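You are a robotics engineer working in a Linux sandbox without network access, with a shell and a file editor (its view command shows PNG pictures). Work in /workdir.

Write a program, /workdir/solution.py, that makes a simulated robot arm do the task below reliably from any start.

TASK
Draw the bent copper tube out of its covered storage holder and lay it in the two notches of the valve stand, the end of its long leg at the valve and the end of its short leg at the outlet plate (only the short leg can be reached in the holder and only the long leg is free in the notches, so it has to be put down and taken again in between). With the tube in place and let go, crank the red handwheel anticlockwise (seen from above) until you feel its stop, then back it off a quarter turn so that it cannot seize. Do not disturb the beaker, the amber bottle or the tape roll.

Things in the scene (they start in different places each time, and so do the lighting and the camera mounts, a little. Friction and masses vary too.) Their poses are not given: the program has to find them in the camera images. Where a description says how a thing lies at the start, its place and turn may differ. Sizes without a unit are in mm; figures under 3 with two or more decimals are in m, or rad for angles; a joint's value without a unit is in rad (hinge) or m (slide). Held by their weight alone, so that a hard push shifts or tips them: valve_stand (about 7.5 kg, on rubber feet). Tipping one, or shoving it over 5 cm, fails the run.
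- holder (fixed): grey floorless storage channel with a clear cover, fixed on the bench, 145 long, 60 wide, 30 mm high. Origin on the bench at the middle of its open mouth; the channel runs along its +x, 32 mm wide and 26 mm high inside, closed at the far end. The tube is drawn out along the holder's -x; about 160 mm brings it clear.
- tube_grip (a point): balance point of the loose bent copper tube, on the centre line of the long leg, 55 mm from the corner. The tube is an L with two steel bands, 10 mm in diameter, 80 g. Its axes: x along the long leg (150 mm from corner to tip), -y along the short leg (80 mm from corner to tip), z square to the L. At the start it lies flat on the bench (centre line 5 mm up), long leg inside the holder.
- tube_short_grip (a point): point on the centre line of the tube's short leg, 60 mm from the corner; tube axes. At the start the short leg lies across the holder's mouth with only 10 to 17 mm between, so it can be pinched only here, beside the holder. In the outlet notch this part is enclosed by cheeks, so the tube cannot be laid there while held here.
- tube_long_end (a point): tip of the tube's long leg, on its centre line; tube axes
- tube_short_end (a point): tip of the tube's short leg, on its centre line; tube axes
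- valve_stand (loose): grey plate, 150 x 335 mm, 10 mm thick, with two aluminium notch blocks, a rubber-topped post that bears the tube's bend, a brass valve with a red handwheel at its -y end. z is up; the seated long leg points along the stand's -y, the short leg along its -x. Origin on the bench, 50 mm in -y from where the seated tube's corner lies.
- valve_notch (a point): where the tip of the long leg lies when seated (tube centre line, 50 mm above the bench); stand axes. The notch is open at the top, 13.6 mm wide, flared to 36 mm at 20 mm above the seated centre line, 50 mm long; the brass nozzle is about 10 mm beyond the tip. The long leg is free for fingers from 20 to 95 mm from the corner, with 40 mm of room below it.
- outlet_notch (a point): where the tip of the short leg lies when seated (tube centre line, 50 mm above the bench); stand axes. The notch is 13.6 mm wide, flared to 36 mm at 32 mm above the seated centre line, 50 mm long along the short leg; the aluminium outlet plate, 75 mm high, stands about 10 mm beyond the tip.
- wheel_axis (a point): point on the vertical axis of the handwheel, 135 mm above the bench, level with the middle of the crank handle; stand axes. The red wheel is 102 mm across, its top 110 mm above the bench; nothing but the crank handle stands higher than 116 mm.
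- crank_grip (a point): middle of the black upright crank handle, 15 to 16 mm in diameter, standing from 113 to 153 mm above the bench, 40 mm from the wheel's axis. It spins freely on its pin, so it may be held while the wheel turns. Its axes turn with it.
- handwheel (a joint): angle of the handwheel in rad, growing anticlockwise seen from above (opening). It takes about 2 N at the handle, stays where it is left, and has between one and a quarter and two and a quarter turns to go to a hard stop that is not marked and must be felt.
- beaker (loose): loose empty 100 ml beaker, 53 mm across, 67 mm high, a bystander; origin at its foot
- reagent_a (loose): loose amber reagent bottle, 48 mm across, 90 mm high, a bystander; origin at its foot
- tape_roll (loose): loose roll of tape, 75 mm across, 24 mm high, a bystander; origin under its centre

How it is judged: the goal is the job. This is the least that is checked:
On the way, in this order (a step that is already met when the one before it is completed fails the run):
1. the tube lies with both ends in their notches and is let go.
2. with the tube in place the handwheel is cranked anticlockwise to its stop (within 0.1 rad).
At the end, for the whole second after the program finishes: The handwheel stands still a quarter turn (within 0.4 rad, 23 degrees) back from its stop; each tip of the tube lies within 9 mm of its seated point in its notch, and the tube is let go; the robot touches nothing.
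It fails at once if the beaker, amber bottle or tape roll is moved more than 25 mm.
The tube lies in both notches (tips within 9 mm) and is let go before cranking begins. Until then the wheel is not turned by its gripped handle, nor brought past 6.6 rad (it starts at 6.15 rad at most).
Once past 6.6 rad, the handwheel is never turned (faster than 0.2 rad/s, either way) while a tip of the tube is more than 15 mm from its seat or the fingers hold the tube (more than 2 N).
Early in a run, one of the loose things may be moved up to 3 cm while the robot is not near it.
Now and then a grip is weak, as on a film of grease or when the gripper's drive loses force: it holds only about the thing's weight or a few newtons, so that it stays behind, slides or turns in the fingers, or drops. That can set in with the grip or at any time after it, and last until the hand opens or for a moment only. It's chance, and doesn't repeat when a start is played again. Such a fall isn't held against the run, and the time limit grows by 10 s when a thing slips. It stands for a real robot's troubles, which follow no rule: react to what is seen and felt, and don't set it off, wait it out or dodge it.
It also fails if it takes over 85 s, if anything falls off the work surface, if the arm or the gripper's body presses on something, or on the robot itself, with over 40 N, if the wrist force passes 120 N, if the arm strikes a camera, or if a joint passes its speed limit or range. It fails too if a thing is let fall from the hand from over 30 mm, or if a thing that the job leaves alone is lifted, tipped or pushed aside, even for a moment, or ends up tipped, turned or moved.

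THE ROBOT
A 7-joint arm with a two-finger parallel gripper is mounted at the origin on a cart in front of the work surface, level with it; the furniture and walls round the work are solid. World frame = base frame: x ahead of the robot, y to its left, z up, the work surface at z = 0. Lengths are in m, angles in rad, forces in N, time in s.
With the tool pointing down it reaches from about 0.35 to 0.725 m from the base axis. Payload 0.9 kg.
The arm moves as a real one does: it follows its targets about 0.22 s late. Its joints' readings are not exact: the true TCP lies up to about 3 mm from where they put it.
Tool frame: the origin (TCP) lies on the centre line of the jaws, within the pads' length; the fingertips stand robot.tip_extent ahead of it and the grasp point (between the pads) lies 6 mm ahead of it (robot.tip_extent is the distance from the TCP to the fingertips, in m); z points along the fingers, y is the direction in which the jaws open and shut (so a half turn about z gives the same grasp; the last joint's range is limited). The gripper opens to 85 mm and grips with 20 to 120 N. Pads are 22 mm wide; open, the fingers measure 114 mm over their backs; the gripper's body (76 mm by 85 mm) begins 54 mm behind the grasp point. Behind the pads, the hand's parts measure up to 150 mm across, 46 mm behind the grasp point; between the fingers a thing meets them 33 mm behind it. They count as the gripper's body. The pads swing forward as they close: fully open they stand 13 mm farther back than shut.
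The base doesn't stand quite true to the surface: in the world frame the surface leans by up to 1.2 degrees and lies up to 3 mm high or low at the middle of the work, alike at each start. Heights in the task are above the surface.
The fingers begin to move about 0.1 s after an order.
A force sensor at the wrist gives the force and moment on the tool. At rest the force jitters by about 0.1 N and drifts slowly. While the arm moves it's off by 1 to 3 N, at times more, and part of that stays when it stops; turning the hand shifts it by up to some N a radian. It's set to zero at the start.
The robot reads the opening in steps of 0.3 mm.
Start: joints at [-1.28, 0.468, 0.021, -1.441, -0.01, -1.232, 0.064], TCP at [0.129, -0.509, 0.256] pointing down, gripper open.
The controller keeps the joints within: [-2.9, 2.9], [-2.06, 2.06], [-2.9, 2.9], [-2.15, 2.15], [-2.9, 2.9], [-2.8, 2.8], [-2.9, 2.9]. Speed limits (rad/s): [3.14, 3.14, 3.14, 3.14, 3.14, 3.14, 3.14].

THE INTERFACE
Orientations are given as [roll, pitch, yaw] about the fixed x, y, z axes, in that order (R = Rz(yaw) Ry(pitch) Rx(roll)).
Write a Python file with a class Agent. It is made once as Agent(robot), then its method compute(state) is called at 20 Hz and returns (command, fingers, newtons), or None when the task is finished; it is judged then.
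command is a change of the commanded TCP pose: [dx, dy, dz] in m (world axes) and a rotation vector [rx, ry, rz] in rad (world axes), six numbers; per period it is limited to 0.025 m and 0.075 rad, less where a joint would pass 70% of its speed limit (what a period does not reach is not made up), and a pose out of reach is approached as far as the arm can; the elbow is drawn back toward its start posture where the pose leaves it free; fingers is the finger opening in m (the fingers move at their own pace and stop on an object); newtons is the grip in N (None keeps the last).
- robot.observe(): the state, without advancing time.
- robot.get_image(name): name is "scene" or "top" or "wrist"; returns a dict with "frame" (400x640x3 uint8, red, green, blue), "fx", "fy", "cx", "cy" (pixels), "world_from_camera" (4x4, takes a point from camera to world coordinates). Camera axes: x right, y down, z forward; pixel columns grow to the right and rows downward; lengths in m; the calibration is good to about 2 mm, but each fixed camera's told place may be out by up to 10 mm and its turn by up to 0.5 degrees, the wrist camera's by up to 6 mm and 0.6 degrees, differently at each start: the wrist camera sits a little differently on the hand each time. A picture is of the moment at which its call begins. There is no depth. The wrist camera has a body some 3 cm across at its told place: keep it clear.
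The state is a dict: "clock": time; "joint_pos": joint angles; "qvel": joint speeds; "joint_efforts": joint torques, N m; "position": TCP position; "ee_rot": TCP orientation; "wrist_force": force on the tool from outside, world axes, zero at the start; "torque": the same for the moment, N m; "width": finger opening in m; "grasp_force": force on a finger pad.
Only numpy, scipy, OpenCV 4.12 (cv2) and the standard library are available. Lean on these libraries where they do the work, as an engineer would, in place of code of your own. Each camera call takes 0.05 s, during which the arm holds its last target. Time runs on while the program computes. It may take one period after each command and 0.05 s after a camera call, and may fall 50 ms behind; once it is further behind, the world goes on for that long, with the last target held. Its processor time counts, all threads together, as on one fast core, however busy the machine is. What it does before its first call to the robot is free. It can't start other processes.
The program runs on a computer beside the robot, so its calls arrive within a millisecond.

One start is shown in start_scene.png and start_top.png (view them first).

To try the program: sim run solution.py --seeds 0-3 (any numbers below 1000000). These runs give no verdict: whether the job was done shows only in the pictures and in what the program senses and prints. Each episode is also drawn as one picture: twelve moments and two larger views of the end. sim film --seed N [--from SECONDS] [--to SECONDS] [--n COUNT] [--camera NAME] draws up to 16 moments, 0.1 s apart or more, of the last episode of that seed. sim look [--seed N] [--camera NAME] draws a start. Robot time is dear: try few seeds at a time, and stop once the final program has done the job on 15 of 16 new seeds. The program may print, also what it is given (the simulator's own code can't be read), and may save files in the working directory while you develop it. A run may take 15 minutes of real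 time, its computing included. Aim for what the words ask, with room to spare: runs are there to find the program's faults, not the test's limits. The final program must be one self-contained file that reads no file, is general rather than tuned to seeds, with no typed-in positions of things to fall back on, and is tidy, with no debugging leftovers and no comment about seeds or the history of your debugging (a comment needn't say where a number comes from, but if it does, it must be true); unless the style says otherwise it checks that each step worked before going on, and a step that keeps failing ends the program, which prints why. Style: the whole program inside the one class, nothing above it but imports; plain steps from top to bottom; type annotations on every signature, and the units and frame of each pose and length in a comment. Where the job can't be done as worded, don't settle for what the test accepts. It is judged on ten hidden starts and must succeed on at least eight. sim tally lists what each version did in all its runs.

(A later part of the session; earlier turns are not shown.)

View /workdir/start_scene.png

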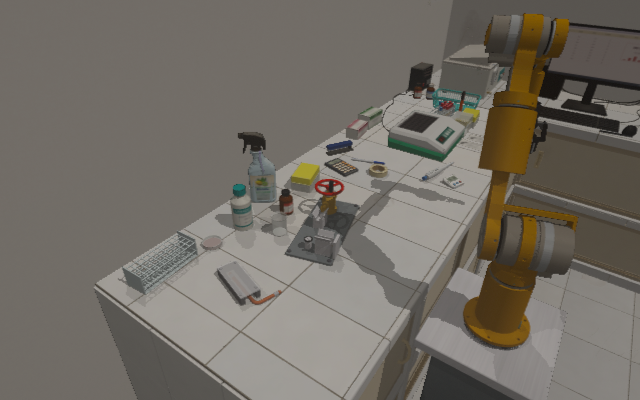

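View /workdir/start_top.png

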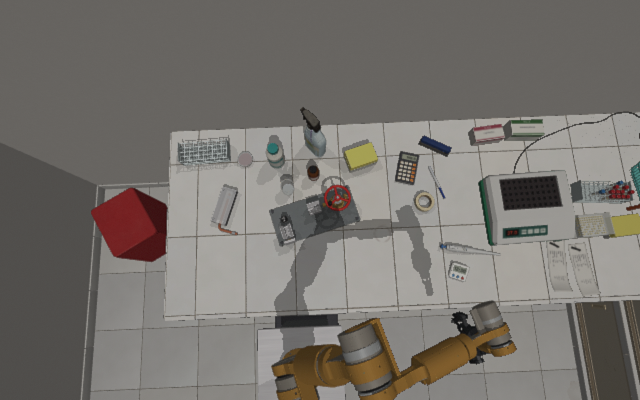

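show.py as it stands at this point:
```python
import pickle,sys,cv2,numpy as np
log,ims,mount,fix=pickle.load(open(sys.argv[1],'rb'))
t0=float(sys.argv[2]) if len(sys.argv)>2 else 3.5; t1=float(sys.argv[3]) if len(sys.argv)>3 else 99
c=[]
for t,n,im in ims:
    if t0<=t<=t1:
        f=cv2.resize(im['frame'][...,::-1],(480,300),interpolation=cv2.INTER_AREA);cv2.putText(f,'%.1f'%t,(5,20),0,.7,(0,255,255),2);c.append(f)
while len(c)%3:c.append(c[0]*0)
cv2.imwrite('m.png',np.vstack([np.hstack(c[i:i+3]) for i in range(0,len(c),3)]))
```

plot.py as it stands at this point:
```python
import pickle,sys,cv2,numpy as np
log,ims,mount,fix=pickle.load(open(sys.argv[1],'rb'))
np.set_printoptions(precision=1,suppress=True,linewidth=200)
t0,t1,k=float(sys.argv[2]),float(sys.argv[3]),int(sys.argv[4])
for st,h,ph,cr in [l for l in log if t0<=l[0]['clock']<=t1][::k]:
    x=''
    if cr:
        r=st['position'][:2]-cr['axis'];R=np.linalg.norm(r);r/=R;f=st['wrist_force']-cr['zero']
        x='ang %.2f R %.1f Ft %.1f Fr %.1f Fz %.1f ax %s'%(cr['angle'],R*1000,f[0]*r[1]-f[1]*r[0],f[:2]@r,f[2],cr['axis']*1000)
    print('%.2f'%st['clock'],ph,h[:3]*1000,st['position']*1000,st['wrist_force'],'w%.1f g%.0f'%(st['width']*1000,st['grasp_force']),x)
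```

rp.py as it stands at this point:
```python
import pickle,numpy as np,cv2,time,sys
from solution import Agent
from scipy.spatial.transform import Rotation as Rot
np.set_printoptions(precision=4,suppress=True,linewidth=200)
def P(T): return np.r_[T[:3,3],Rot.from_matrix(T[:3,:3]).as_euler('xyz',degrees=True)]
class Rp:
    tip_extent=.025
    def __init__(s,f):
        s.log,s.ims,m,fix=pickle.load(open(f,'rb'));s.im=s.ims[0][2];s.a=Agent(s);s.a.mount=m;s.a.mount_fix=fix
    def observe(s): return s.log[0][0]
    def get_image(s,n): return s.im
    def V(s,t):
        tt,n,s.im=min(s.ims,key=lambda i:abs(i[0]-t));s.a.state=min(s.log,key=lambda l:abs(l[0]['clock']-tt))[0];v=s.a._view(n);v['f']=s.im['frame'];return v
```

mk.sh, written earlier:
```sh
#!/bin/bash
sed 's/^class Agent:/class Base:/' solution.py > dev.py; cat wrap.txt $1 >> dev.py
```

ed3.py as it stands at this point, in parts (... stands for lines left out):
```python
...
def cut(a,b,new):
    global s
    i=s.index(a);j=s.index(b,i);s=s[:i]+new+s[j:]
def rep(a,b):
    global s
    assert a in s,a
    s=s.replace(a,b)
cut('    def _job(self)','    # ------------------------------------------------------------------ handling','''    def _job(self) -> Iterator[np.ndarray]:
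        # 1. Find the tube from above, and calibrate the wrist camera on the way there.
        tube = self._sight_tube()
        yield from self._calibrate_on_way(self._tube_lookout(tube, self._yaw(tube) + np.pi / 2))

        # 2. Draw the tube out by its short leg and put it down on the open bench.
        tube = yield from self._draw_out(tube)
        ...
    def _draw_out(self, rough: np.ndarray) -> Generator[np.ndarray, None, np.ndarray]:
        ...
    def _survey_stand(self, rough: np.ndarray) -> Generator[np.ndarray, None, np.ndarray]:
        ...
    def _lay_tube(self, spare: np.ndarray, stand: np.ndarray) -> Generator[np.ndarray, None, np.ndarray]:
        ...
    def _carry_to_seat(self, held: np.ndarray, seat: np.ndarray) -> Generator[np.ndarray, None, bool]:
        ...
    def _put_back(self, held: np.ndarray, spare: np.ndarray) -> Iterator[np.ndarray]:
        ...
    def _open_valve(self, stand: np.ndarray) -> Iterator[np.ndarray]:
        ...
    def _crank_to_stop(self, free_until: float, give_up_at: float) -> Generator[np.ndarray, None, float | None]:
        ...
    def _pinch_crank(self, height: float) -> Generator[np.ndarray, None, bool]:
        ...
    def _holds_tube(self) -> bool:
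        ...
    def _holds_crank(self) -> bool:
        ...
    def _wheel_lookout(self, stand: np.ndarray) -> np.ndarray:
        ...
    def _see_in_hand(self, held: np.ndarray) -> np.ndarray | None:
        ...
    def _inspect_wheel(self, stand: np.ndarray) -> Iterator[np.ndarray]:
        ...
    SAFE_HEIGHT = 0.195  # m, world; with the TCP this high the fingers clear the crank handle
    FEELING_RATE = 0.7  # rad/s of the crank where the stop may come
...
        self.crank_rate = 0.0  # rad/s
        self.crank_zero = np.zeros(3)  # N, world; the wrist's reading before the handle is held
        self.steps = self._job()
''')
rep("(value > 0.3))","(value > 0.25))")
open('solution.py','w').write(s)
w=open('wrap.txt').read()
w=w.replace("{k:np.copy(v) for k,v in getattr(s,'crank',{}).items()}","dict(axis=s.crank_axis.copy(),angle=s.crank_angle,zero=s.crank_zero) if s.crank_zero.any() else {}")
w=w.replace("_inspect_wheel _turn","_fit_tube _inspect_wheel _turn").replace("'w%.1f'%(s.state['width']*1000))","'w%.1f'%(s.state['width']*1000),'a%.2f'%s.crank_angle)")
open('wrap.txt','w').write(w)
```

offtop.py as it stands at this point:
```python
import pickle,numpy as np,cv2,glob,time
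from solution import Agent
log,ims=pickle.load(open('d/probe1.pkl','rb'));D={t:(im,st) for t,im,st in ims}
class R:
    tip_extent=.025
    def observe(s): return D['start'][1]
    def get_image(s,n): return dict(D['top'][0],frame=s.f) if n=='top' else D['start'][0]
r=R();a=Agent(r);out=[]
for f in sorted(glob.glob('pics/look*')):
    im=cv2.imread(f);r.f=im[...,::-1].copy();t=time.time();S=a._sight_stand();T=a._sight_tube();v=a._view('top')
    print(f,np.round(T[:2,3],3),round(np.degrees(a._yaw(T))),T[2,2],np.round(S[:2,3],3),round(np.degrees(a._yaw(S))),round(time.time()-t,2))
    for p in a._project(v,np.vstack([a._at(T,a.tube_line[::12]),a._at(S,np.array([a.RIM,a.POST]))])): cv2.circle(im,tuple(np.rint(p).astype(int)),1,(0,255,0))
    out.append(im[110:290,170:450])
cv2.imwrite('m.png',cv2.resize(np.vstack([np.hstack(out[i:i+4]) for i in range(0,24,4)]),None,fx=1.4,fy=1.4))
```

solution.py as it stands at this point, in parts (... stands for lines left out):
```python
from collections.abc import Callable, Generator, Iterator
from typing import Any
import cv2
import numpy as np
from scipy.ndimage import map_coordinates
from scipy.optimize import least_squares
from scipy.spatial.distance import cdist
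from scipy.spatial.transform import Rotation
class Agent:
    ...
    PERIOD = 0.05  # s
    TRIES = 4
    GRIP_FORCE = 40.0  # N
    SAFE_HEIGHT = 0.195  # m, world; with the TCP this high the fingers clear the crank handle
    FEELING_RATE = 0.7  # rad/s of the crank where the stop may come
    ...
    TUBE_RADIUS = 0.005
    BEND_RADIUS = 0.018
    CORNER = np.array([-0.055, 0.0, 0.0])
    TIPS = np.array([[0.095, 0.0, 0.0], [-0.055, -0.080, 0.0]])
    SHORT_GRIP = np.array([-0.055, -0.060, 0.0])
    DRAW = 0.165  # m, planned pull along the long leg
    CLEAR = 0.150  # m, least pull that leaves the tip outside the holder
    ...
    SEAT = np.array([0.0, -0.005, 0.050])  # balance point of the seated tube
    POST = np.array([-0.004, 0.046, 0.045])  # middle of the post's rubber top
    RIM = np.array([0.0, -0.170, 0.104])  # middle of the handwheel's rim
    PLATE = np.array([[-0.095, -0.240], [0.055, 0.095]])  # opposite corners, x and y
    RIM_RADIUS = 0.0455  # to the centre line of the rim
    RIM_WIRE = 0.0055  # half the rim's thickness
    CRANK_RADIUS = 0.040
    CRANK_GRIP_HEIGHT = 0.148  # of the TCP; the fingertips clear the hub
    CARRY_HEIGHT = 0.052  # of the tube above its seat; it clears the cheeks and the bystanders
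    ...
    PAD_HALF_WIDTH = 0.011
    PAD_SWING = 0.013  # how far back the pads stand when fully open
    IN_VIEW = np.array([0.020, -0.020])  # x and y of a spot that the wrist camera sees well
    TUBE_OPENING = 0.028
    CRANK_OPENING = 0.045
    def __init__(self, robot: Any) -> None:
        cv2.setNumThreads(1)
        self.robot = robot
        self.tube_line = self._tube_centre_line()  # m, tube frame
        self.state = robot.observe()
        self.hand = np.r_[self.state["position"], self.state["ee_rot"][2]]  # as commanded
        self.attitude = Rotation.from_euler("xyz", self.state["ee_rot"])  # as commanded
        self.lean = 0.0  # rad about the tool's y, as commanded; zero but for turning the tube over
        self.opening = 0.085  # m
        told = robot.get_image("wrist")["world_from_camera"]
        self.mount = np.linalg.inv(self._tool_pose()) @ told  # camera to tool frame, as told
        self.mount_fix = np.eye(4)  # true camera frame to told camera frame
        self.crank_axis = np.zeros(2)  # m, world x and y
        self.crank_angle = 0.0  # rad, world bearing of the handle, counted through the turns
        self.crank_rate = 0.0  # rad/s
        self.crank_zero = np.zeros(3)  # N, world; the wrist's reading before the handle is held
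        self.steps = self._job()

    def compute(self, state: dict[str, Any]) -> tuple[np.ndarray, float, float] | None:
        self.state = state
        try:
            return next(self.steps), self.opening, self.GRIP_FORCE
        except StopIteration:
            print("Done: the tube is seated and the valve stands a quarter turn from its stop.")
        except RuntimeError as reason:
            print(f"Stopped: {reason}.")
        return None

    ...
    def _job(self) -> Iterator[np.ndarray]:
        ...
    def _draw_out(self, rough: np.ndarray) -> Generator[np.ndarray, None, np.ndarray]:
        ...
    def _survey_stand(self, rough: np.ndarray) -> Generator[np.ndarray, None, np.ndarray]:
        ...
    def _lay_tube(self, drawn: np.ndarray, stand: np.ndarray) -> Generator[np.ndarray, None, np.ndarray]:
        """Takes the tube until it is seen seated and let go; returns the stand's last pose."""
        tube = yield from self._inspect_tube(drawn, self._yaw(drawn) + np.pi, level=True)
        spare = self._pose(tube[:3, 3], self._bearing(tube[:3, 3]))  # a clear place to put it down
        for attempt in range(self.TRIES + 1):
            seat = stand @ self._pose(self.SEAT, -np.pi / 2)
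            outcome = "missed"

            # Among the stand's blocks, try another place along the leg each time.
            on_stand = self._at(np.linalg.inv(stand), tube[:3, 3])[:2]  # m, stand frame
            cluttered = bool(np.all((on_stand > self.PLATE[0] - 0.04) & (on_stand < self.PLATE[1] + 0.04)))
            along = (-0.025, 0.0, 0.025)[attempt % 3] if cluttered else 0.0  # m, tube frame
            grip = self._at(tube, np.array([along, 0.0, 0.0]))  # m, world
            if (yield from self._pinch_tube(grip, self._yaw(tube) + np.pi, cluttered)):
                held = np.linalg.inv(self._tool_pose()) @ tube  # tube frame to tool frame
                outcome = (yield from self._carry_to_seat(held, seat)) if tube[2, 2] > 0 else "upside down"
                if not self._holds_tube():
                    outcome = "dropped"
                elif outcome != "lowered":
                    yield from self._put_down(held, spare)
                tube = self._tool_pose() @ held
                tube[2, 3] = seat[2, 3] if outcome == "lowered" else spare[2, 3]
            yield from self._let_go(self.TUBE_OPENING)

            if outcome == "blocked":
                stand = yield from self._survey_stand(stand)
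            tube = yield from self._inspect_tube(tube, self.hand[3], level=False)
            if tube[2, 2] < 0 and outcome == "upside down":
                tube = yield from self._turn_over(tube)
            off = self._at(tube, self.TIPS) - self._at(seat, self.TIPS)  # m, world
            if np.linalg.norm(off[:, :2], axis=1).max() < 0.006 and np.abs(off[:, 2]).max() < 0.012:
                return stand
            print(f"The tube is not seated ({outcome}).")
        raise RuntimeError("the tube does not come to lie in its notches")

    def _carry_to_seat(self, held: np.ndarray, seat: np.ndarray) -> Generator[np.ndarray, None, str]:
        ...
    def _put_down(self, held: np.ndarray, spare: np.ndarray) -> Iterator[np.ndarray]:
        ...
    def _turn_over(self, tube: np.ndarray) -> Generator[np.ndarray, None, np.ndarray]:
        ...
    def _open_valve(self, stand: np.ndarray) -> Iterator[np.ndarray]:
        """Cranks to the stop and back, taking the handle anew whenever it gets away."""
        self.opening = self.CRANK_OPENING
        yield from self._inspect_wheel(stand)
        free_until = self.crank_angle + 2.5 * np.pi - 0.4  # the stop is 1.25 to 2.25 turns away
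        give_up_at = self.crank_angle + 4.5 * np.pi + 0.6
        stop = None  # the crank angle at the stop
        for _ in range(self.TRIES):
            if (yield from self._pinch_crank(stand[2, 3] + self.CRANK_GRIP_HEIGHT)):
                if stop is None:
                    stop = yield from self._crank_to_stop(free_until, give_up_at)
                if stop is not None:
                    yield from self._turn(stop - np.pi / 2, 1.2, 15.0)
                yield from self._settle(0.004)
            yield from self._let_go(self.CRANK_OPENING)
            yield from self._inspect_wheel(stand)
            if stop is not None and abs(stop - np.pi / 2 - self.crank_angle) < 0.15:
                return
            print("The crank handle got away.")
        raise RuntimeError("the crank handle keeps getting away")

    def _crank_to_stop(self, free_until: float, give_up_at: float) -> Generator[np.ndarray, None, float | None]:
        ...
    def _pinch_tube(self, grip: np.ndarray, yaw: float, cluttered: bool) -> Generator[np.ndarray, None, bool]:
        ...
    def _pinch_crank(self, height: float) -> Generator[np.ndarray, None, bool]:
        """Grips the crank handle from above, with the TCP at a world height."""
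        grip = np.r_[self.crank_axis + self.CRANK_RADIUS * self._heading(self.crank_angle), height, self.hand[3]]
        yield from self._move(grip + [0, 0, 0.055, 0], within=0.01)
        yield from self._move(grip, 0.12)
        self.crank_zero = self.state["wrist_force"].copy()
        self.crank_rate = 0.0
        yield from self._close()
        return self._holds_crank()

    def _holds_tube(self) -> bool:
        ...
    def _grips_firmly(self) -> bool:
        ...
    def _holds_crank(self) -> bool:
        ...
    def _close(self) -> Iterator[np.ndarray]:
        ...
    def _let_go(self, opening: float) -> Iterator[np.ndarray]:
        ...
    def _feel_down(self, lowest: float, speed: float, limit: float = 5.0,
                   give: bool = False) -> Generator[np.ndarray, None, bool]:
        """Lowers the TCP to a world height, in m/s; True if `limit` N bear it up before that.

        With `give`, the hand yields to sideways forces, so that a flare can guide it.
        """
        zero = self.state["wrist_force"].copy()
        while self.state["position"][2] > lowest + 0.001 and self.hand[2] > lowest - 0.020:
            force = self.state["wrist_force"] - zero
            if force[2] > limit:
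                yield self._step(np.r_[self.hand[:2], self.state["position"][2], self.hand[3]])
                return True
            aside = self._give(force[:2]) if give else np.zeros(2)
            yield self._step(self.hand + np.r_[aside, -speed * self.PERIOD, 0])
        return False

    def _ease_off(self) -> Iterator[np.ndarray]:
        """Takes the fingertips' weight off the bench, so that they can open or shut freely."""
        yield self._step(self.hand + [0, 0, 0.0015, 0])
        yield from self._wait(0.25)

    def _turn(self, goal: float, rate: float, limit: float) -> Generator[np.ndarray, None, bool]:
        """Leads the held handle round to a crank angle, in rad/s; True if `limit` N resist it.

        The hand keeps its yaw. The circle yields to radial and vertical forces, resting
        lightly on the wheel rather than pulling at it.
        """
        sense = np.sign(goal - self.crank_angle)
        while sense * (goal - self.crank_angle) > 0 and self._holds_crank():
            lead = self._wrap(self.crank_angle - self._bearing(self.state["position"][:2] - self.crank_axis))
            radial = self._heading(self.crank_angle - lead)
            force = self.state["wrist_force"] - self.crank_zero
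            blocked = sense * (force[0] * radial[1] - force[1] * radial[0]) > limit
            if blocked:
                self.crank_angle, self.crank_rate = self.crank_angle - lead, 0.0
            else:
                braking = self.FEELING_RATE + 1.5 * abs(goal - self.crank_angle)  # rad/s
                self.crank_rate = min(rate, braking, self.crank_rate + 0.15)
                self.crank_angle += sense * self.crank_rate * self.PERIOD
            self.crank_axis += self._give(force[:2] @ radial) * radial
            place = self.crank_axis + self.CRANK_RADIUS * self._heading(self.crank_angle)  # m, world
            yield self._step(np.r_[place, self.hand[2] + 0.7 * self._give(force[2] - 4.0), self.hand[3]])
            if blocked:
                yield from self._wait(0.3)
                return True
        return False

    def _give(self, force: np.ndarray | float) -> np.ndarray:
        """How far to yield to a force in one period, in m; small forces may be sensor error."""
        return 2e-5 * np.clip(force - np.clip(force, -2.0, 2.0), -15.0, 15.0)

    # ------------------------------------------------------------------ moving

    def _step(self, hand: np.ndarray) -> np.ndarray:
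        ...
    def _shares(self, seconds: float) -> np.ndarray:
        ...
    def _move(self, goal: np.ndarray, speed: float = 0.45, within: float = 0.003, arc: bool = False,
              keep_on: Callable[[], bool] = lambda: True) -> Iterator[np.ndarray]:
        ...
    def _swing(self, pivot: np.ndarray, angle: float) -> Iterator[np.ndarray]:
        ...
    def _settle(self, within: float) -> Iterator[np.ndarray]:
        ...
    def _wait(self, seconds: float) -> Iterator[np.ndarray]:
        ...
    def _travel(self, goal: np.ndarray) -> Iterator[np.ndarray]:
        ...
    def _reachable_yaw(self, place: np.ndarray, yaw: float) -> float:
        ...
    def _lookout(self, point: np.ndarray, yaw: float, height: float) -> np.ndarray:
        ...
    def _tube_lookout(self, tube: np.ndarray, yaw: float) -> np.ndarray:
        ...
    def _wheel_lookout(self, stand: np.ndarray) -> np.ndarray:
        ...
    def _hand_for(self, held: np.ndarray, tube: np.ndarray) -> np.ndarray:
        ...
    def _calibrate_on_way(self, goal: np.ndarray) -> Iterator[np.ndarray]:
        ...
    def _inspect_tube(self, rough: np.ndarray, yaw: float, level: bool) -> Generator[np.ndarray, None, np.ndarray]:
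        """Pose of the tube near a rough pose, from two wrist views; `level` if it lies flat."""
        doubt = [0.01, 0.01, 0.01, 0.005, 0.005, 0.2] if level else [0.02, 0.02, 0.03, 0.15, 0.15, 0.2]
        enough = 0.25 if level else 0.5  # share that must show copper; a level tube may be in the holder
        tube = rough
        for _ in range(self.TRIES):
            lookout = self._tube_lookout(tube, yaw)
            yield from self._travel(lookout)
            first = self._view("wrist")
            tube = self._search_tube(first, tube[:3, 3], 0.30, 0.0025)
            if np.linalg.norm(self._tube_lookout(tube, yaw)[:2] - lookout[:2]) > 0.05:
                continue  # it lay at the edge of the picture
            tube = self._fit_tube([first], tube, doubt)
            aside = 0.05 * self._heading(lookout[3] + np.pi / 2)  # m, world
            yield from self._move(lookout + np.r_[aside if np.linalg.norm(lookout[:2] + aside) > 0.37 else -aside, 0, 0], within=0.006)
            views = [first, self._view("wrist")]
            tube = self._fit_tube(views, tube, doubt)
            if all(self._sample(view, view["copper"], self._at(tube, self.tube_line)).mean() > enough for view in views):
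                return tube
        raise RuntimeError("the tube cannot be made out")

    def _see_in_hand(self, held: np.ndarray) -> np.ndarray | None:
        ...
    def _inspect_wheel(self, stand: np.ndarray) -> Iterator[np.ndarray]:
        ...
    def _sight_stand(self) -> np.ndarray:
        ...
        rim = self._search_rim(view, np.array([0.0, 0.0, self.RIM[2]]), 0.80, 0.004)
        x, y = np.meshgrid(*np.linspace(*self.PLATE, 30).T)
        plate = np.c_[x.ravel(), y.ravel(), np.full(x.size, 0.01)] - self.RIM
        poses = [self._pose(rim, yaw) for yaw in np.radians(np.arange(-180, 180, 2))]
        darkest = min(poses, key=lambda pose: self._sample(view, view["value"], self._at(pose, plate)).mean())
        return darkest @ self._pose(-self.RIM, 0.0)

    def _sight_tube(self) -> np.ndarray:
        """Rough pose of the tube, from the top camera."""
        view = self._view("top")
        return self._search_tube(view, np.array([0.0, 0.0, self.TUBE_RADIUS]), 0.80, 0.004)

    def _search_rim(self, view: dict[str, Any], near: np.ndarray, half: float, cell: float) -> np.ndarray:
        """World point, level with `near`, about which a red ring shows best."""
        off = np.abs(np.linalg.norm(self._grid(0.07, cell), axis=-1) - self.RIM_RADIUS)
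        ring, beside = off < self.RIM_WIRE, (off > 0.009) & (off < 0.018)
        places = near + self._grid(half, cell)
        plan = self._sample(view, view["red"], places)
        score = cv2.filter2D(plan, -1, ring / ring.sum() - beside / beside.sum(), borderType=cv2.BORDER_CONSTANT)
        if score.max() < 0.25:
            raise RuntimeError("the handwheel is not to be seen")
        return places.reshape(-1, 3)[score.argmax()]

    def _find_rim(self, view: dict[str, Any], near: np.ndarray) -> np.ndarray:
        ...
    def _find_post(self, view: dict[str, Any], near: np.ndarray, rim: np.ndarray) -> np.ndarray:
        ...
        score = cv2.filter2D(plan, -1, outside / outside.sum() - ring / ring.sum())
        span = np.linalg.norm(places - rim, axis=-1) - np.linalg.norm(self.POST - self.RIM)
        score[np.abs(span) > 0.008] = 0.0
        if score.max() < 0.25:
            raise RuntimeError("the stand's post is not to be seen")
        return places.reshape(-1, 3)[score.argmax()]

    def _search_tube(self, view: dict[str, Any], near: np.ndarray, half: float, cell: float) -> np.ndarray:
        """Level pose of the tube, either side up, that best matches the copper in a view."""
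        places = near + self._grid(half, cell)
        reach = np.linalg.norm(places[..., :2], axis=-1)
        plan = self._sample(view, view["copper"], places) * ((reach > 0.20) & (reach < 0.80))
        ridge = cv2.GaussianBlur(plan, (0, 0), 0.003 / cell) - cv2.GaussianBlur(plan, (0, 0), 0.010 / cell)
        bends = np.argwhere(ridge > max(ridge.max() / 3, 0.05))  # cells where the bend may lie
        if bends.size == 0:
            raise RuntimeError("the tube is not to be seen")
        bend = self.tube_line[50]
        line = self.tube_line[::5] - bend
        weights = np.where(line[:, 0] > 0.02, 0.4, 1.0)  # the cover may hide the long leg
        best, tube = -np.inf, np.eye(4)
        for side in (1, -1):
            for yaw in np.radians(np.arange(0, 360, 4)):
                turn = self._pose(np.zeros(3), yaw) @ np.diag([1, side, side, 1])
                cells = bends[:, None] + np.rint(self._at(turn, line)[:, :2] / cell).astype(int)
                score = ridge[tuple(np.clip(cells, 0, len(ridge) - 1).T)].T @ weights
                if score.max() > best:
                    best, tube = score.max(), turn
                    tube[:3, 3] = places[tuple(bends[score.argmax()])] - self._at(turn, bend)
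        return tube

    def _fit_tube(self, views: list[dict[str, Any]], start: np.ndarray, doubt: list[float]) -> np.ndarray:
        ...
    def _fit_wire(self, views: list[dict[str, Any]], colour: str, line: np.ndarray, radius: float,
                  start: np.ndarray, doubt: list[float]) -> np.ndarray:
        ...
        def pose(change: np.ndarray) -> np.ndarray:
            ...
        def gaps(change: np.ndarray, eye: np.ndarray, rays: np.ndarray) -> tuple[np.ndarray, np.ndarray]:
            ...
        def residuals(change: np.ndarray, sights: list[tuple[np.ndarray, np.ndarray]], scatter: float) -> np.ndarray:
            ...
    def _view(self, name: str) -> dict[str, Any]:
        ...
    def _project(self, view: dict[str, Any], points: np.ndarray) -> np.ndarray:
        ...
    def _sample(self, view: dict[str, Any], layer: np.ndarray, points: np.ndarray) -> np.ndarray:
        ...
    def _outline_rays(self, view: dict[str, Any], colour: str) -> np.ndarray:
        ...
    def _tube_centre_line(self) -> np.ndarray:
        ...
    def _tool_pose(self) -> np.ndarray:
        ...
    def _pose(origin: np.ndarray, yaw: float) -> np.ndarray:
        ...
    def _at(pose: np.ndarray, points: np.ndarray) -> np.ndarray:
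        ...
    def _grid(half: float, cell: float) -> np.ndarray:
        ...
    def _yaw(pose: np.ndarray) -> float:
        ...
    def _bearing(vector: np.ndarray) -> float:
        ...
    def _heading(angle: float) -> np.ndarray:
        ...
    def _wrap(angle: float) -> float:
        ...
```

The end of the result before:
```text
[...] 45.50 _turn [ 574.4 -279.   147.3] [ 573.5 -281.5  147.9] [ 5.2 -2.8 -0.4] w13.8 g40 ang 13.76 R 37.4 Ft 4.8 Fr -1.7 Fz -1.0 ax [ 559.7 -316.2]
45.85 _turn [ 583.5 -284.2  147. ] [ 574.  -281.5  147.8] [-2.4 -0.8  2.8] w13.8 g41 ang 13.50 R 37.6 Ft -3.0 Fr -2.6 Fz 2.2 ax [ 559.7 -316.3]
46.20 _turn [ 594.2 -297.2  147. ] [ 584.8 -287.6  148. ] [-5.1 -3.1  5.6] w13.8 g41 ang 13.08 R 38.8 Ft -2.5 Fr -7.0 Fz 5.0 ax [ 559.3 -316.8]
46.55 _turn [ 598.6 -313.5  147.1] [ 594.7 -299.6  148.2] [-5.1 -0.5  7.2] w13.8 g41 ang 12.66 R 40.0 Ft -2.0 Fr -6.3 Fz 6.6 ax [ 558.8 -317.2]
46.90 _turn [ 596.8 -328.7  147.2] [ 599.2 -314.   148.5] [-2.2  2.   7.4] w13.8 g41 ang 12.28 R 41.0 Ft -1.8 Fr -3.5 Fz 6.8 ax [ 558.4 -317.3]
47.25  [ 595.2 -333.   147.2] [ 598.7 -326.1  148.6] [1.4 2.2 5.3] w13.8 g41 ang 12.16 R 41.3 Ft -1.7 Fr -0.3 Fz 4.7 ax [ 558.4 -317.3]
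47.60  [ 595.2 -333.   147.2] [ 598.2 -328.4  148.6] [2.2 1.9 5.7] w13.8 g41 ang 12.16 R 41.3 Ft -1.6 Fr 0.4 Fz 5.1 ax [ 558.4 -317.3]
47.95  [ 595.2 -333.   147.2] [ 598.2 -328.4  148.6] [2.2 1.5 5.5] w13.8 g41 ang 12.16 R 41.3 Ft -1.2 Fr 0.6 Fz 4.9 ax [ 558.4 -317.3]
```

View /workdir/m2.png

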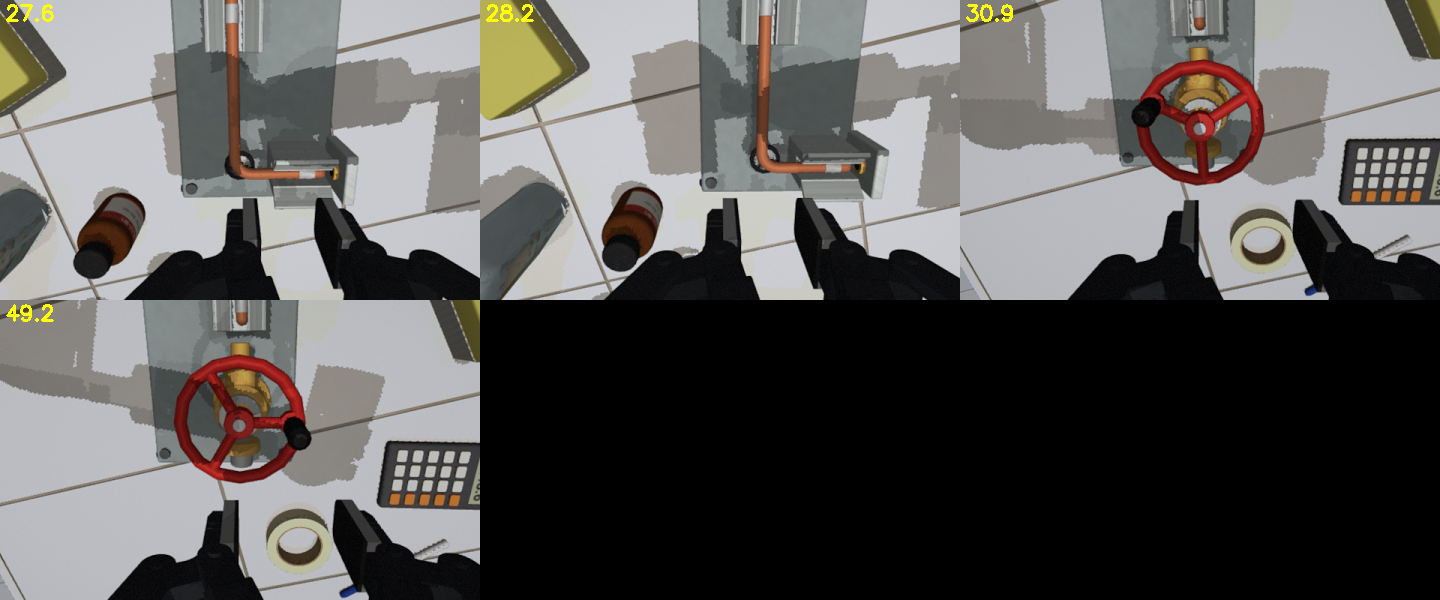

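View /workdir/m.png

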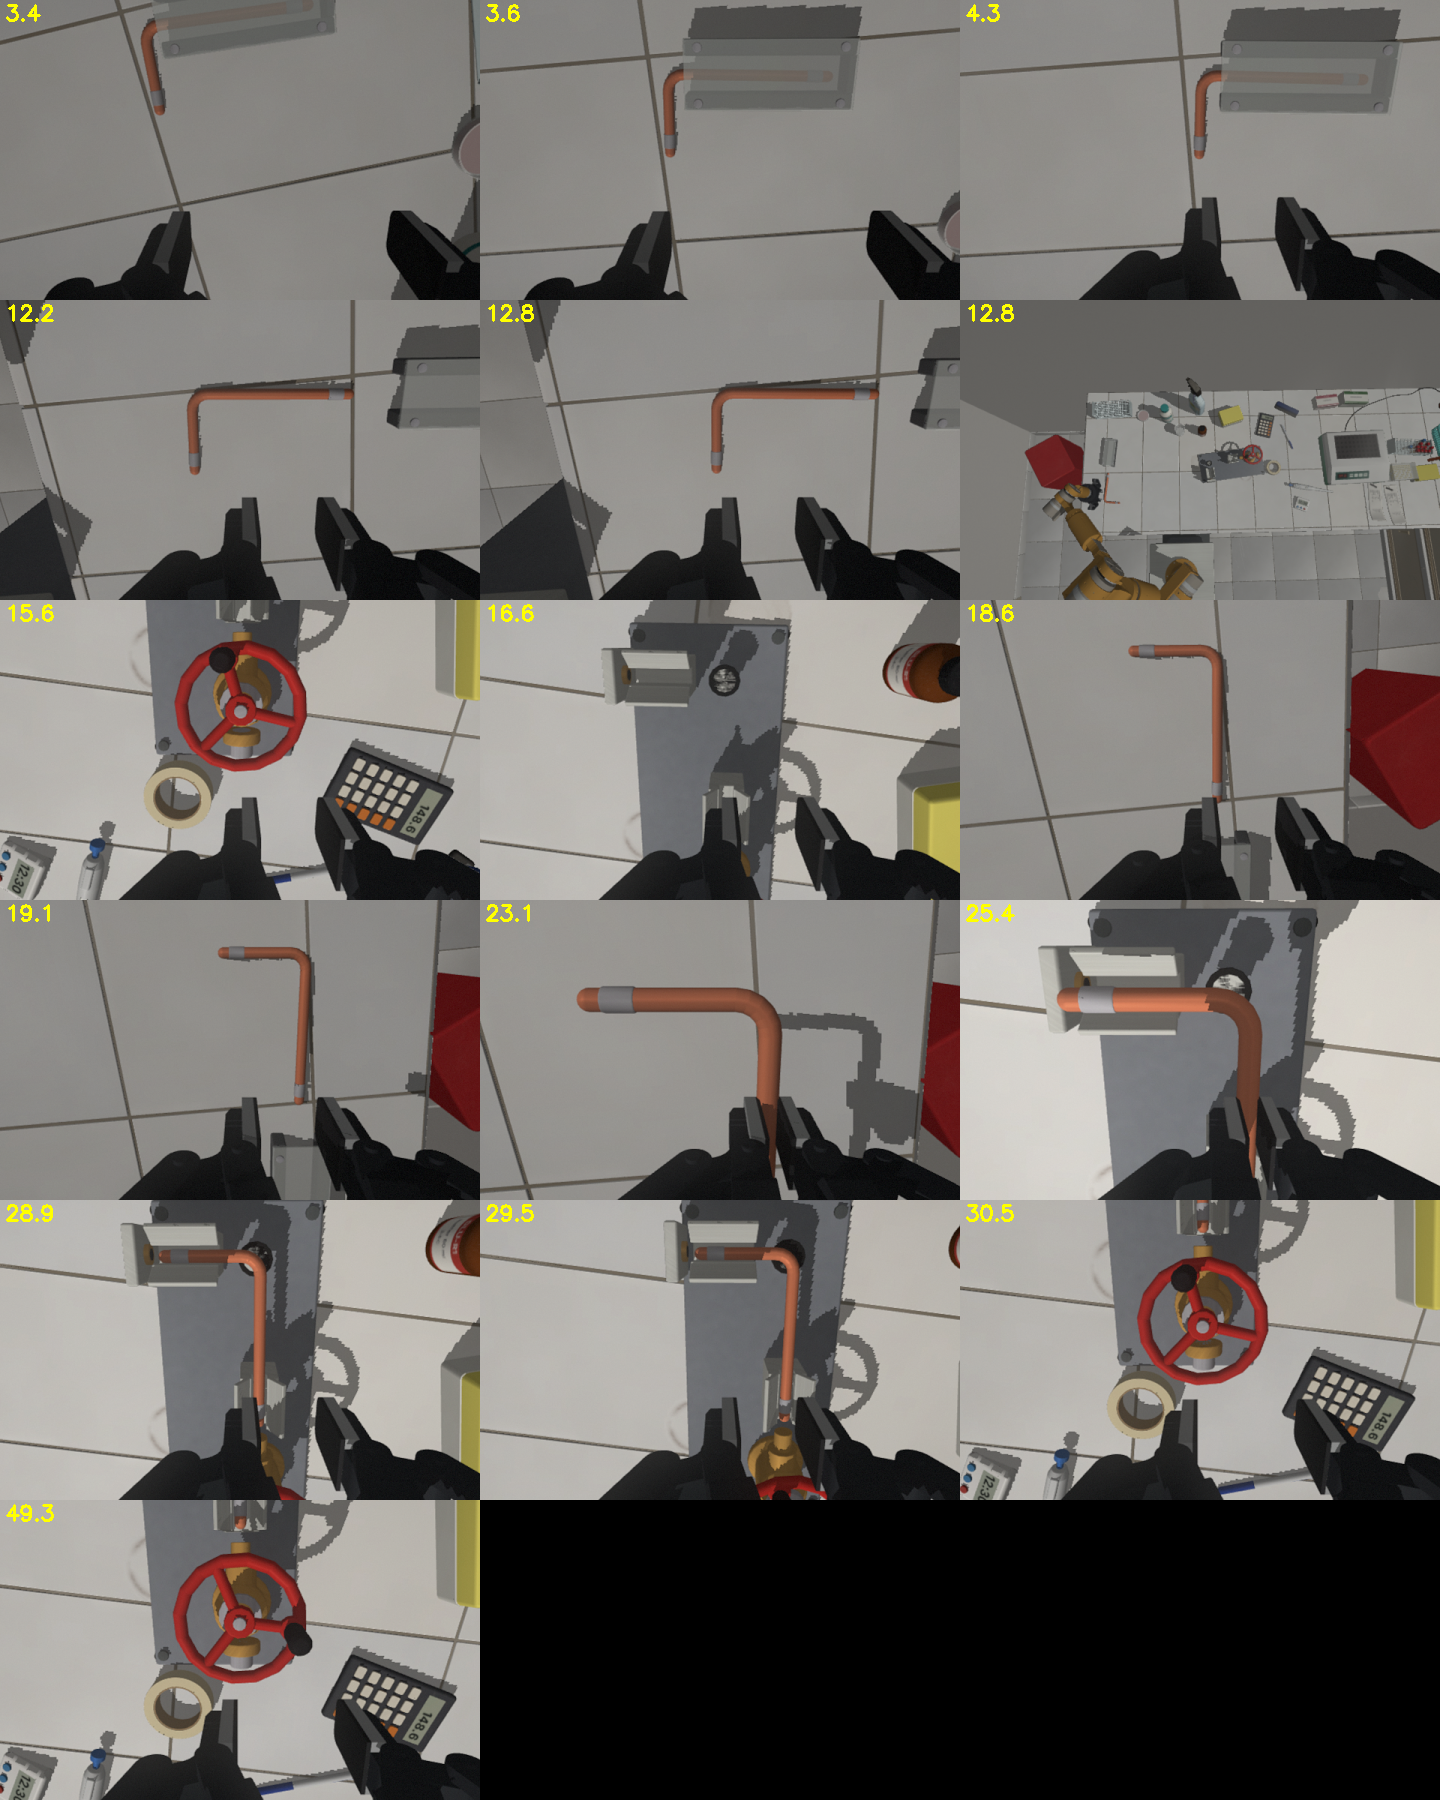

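```bash
cd /workdir; cat > ed6.py <<'E'
exec(open('ed3.py').read().split("cut('    def _job")[0])
rep('''                    yield from self._turn(stop - np.pi / 2, 1.2, 15.0)
                yield from self._settle(0.004)
''','''                    yield from self._turn(stop - np.pi / 2, 1.2, 15.0)
                    yield from self._wait(0.4)
                    yield from self._turn(stop - np.pi / 2 + self._crank_lead(), 0.5, 15.0)  # the arm stops short
                yield from self._wait(0.3)
''')
rep('''            lead = self._wrap(self.crank_angle - self._bearing(self.state["position"][:2] - self.crank_axis))
''','''            lead = self._crank_lead()
''')
rep('''    def _give(''','''    def _crank_lead(self) -> float:
        """How far the commanded crank angle is ahead of the hand, anticlockwise."""
        return self._wrap(self.crank_angle - self._bearing(self.state["position"][:2] - self.crank_axis))

    def _give(''')
rep('''        zero = self.state["wrist_force"].copy()
        while self.state["position"][2] > lowest + 0.001 and self.hand[2] > lowest - 0.020:
            force = self.state["wrist_force"] - zero''','''        self.free_force = self.state["wrist_force"].copy()
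        while self.state["position"][2] > lowest + 0.001 and self.hand[2] > lowest - 0.020:
            force = self.state["wrist_force"] - self.free_force''')
rep('''        yield from self._wait(0.25)

''','''        yield from self._wait(0.15)
        for _ in range(8):
            if self.state["wrist_force"][2] - self.free_force[2] < 5.0:
                return
            yield self._step(self.hand + [0, 0, 0.00015, 0])

''')
rep('''        self.crank_zero = np.zeros(3)  # N, world; the wrist's reading before the handle is held
''','''        self.free_force = np.zeros(3)  # N, world; the wrist's reading before the latest contact
''')
s=s.replace('self.crank_zero','self.free_force')
rep("< 0.15:\n                return\n            print(\"The crank","< 0.2:\n                return\n            print(\"The crank")
open('solution.py','w').write(s)
w=open('wrap.txt').read()
w=w.replace("zero=s.crank_zero) if s.crank_zero.any()","zero=s.free_force) if s.crank_axis.any()")
open('wrap.txt','w').write(w)
E
python3 ed6.py
cat > hook.tmpl <<'E'
_c=Agent.compute
def _hook(s,st):
    c=_c(s,st)
    if c is None: return c
    s.t0=getattr(s,'t0',{}); s.done=getattr(s,'done',set())
    for ph,dt,w in HOOKS:
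        if ph in s.phase: s.t0.setdefault(ph,st['clock'])
        if ph in s.t0 and ph not in s.done and st['clock']>s.t0[ph]+dt:
            if st['clock']>s.t0[ph]+dt+0.45 or s.opening>0: s.done.add(ph); print('%.1f'%st['clock'],'HOOK ended',ph,st['position'])
            else: return c[0],w,c[2]
    return c
Agent.compute=_hook
E
(echo "HOOKS=[('_carry_to_seat',1.15,0.0100)]"; cat hook.tmpl) > h.txt; ./mk.sh h.txt; sim run dev.py --seeds 25
```

```text
seed 25: ran (29.28 s, 0.18 s of it while the program computed)
  peaks (forces smoothed over 0.04 s; joint_speed as a share of its limit): {'wrist_N': 16.4, 'joint_speed': 0.54}
  printed:
    0.1 _sight_tube [  0.6251   0.1784   0.005    0.       0.     -12.    ]
    3.7 _inspect_tube [  0.6364   0.1851   0.0016  -0.0275  -0.0143 -15.1977] tcp [0.5878 0.1516 0.1952] w28.2 a0.00
    6.6 _pinch_tube True tcp [0.5677 0.1414 0.0248] w8.0 a0.00
    11.9 _inspect_tube [  0.4747   0.2279  -0.0011   0.0947  -0.1314 -15.5367] tcp [0.4378 0.2044 0.1953] w27.8 a0.00
    11.9 _sight_stand [ 0.4699 -0.2261  0.      0.      0.     -2.    ]
    15.2 _survey_stand [ 0.4805 -0.2223 -0.0015  0.      0.     -2.9235] tcp [ 0.4954 -0.2216  0.2239] w27.8 a0.00
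    17.4 _inspect_tube [  0.4729   0.2245  -0.0001   0.0079  -0.106  -15.4839] tcp [0.4774 0.186  0.1951] w27.8 a0.00
    20.4 _pinch_tube True tcp [0.4728 0.2242 0.0218] w8.0 a0.00
    21.2 _see_in_hand [  -0.0008    0.0001    0.0233  177.953     0.4919 -179.9216]
    21.72 WEAK 1
    22.0 HOOK ended _carry_to_seat [0.5243 0.0538 0.1258]
    22.6 _see_in_hand None
    22.6 _carry_to_seat slipping tcp [ 0.5219 -0.0859  0.125 ] w0.0 a0.00
    Stopped: the tube cannot be made out.
    d/run007.pkl shift [0.003  0.0037 0.0012] maxq [1.2796 0.9997 0.56   1.9406 0.3736 1.5802 2.3425]
seed 25 drawn, picture: /workdir/pics/film_10_25.png
1 run
```

```bash
cd /workdir; python3 show.py d/run007.pkl 21; python3 plot.py d/run007.pkl 21.3 22.7 1
```

View /workdir/m.png

```text
21.32 _carry_to_seat [481.2 207.  122.5] [473.5 224.4 118. ] [-0.2  0.  -0.8] w8.0 g41 
21.37 _carry_to_seat [486.3 195.2 122.5] [473.5 224.1 119.9] [ 0.3  0.5 -0.3] w8.0 g41 
21.42 _carry_to_seat [492.3 180.2 122.5] [473.7 223.  121. ] [ 0.2  1.7 -0.7] w8.0 g41 
21.47 _carry_to_seat [498.9 162.1 122.5] [475.  220.  121.6] [-0.   1.8 -2.4] w8.0 g41 
21.52 _carry_to_seat [504.8 143.6 122.5] [477.8 214.1 122.4] [ 0.6  2.9 -0.9] w8.0 g41 
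21.57 _carry_to_seat [510.1 125.  122.5] [482.  205.2 123.4] [ 0.5  1.7 -1.1] w8.0 g41 
21.62 _carry_to_seat [514.7 106.2 122.5] [487.4 193.4 124.6] [-0.9  4.4 -1.7] w8.0 g41 
21.67 _carry_to_seat [518.5  87.2 122.5] [493.3 179.3 125.3] [-0.2  3.   0.1] w8.0 g41 
21.72 _carry_to_seat [521.7  68.  122.5] [499.  163.5 125.5] [0.2 2.1 0.1] w9.9 g1 
21.77 _carry_to_seat [524.2  48.7 122.5] [504.6 146.5 125.7] [-0.9 -2.4  1.3] w9.9 g0 
21.82 _carry_to_seat [525.9  29.4 122.5] [509.7 128.8 125.7] [-1.5  0.9 -0.5] w9.9 g0 
21.87 _carry_to_seat [527.   10.  122.5] [514.3 110.5 125.8] [-2.3 -0.3  1.3] w9.9 g0 
21.92 _carry_to_seat [527.3  -9.5 122.5] [518.3  91.9 125.7] [0.3 1.8 0.3] w9.9 g0 
21.97 _carry_to_seat [526.9 -28.9 122.5] [521.6  72.9 125.8] [2.2 2.3 0.6] w9.9 g0 
22.02 _carry_to_seat [525.8 -48.4 122.5] [524.3  53.8 125.8] [-0.7  0.4  1.7] w9.9 g0 
22.07 _carry_to_seat [523.9 -67.8 122.5] [526.2  34.6 125.8] [ 0.   1.8 -1.5] w9.9 g0 
22.12 _carry_to_seat [521.4 -87.1 122.5] [527.5  15.2 125.8] [-0.5  2.9 -2. ] w9.9 g0 
22.17 _carry_to_seat [521.4 -87.1 122.5] [528.   -4.3 125.8] [ 0.2  0.2 -0.1] w4.2 g0 
22.22 _carry_to_seat [521.4 -87.1 122.5] [527.7 -23.7 125.8] [ 1.4 -1.4 -0.4] w0.0 g0 
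22.27 _carry_to_seat [521.4 -87.1 122.5] [526.9 -42.8 125.8] [-0.1 -1.3  0.8] w0.0 g0 
22.32 _carry_to_seat [521.4 -87.1 122.5] [525.5 -59.2 125.8] [ 0.3 -1.9  1.2] w0.0 g0 
22.37 _carry_to_seat [521.4 -87.1 122.5] [524.1 -70.8 125.9] [ 0.1 -0.9 -0.3] w0.0 g0 
22.42 _carry_to_seat [521.4 -87.1 122.5] [523.2 -77.8 125.7] [-0.8 -1.2 -1.3] w0.0 g0 
22.47 _carry_to_seat [521.4 -87.1 122.5] [522.6 -81.6 125.4] [-0.1  1.3 -0.6] w0.0 g0 
22.52 _carry_to_seat [521.4 -87.1 122.5] [522.1 -84.3 125.1] [-0.   1.1  0.1] w0.0 g0 
22.57  [521.4 -87.1 122.5] [521.9 -85.9 125. ] [-0.4  0.3  1. ] w0.0 g0 
22.67  [521.4 -87.1 122.5] [522.1 -86.1 124.4] [-0.1  0.2  1.1] w0.0 g0
```

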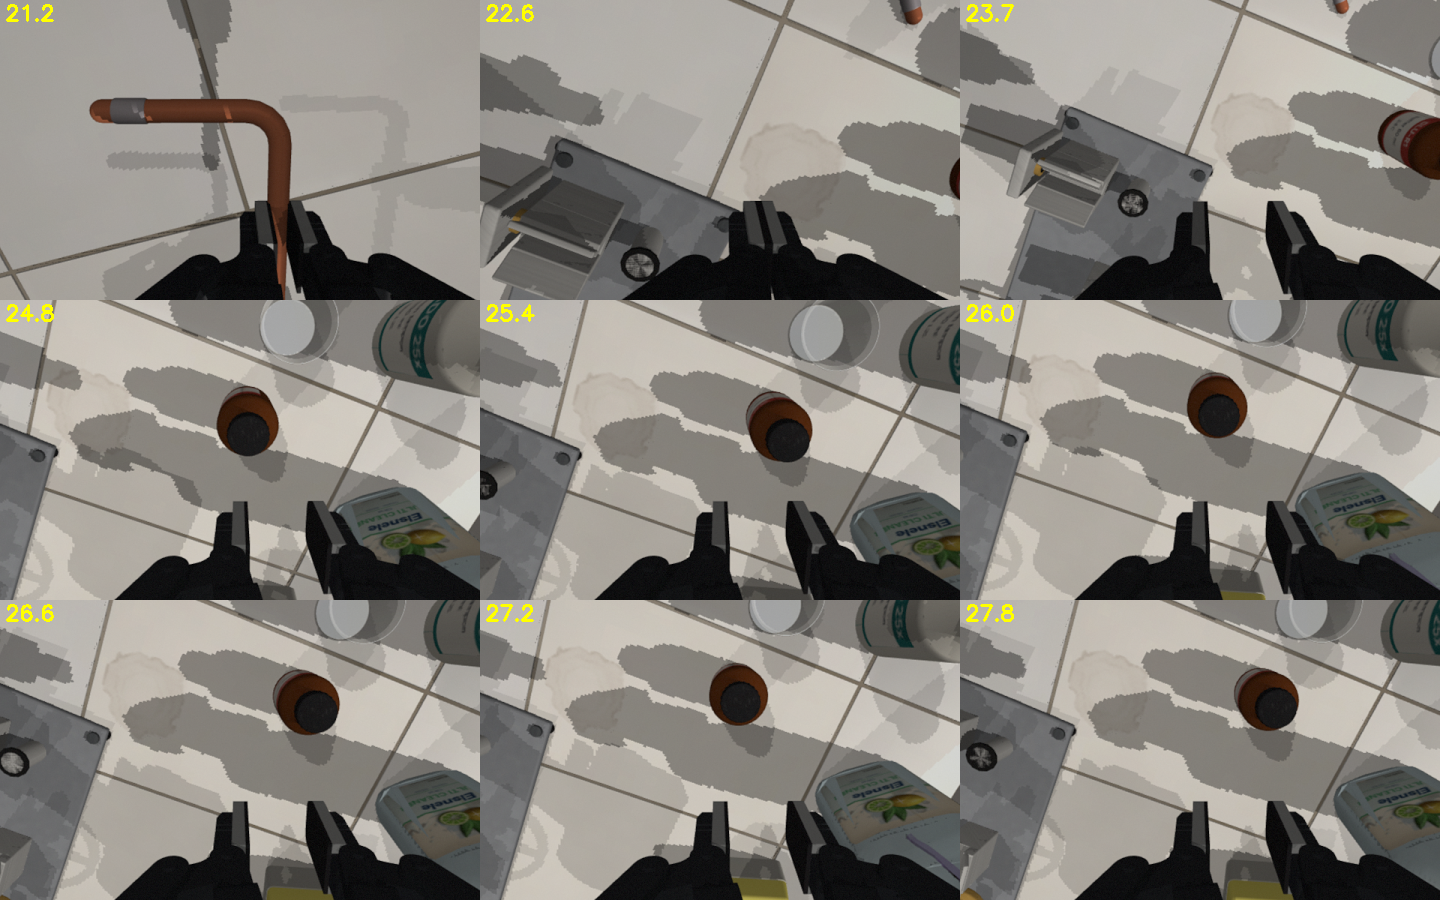

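```bash
cd /workdir; cat > ed7.py <<'E'
exec(open('ed3.py').read().split("cut('    def _job")[0])
rep('''cell: float) -> np.ndarray:
        """Level pose of the tube, either side up, that best matches the copper in a view."""''','''cell: float) -> tuple[float, np.ndarray]:
        """Match (0 to 1) and level pose of the tube, either side up, that best fit a view's copper."""''')
rep('''        if bends.size == 0:
            raise RuntimeError("the tube is not to be seen")
''','''        if bends.size == 0:
            return 0.0, self._pose(near, 0.0)
''')
rep("].T @ weights","].T @ weights / weights.sum()")
rep("best, tube = score.max(), turn","best, tube = float(score.max()), turn")
rep('''self._at(turn, bend)
        return tube''','''self._at(turn, bend)
        return best, tube''')
cut('    def _sight_tube(','    def _search_rim(','''    def _sight_tube(self) -> np.ndarray:
        """Rough pose of the tube, from the top camera or, if it is hidden there, the scene camera."""
        for camera in ("top", "scene"):
            match, tube = self._search_tube(self._view(camera), np.array([0.0, 0.0, self.TUBE_RADIUS]), 0.80, 0.004)
            if match > self.LEAST_MATCH:
                return tube
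        raise RuntimeError("the tube is not to be seen")

''')
rep('''            tube = self._search_tube(first, tube[:3, 3], 0.30, 0.0025)
''','''            match, tube = self._search_tube(first, tube[:3, 3], 0.30, 0.0025)
            if match < self.LEAST_MATCH:
                tube = self._sight_tube()
                continue
''')
rep("    TRIES = 4\n","    TRIES = 4\n    LEAST_MATCH = 0.17  # a poorer match of the tube's shape is something else, such as the bottle\n")
rep('''        self.state = state
        try:''','''        self.state = state
        if self._grips_firmly():
            self.last_grip = self._tool_pose()
        try:''')
rep('''                tube = self._tool_pose() @ held
''','''                tube = self.last_grip @ held
''')
rep('''        self.crank_axis = np.zeros(2)''','''        self.last_grip = self._tool_pose()  # the tool's pose when it last held the tube firmly
        self.crank_axis = np.zeros(2)''')
open('solution.py','w').write(s)
E
python3 ed7.py; cat > a7.py <<'E'
from rp import *
import glob
for f in sorted(glob.glob('d/run00[2-7].pkl')):
    r=Rp(f);a=r.a;o=[]
    for t,n,im in r.ims:
        r.im=im;v=a._view(n)
        if n=='wrist' and t>3: c=v['pose'][:3,3].copy();c[2]=0.002;o.append('%.0f:%.2f'%(t,a._search_tube(v,c,.3,.0025)[0]))
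        elif n=='top': o.append('TOP%.0f:%.2f'%(t,a._search_tube(v,np.array([0,0,.005]),.8,.004)[0]))
    print(f,' '.join(o))
log,ims=pickle.load(open('d/probe1.pkl','rb'));D={t:im for t,im,st in ims}
r.im=D['scene'];m,T=a._search_tube(a._view('scene'),np.array([0,0,.005]),.8,.004);print('scene',m,P(T))
o=[];o2=[]
for f in sorted(glob.glob('pics/look*')):
    fr=cv2.imread(f)[...,::-1].copy();r.im=dict(D['top'],frame=fr);v=a._view('top');m,T=a._search_tube(v,np.array([0,0,.005]),.8,.004);o.append(m)
    c=a._project(v,T[:3,3]).astype(int);v['copper'][c[1]-35:c[1]+35,c[0]-35:c[0]+35]=0;o2.append(a._search_tube(v,np.array([0,0,.005]),.8,.004)[0])
print(np.round(o,2),np.round(o2,2))
E
python3 a7.py
```

```text
d/run002.pkl TOP0:0.24 3:0.00 4:0.18 4:0.27 5:0.27 5:0.27 6:0.29 14:0.44 15:0.44 TOP15:0.31 18:0.01 20:0.14 22:0.43 23:0.43 27:0.23 30:0.23 40:0.02 41:0.15 43:0.44 44:0.43 45:0.43
d/run003.pkl TOP0:0.24 3:0.21 4:0.24 4:0.25 5:0.25 5:0.25 6:0.27 14:0.44 15:0.43 TOP15:0.39 17:0.01 18:0.21 21:0.44 22:0.43 26:0.39 28:0.39 33:0.46 34:0.46 35:0.06 55:0.05
d/run004.pkl TOP0:0.24 3:0.27 4:0.27 4:0.29 12:0.44 12:0.43 TOP12:0.32 15:0.02 16:0.14 18:0.43 18:0.43 22:0.24 24:0.23 28:0.46 28:0.46 31:0.05 49:0.05
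d/run005.pkl TOP0:0.26 3:0.25 4:0.26 4:0.23 12:0.42 12:0.39 TOP12:0.33 15:0.02 16:0.00 17:0.41 18:0.40 22:0.40 23:0.38 27:0.45 28:0.45 29:0.08 45:0.05
d/run006.pkl TOP0:0.25 3:0.24 4:0.25 4:0.27 12:0.43 13:0.43 TOP13:0.37 16:0.02 17:0.14 19:0.42 19:0.42 23:0.41 25:0.39 29:0.45 30:0.45 30:0.06 49:0.06
d/run007.pkl TOP0:0.19 3:0.28 4:0.30 11:0.42 12:0.42 TOP12:0.28 14:0.02 15:0.00 17:0.44 17:0.42 21:0.43 23:0.04 24:0.05 25:0.15 25:0.14 26:0.16 27:0.14 27:0.15 28:0.14
scene 0.2366004357412434 [  0.6309   0.2483   0.005    0.       0.     -24.    ]
[0.22 0.24 0.25 0.22 0.24 0.21 0.24 0.2  0.25 0.2  0.24 0.24 0.21 0.19 0.21 0.25 0.22 0.22 0.21 0.22 0.25 0.24 0.22 0.24] [0.15 0.1  0.08 0.11 0.14 0.09 0.17 0.15 0.15 0.07 0.16 0.16 0.17 0.06 0.15 0.15 0.11 0.16 0.15 0.14 0.16 0.14 0.12 0.14]
```

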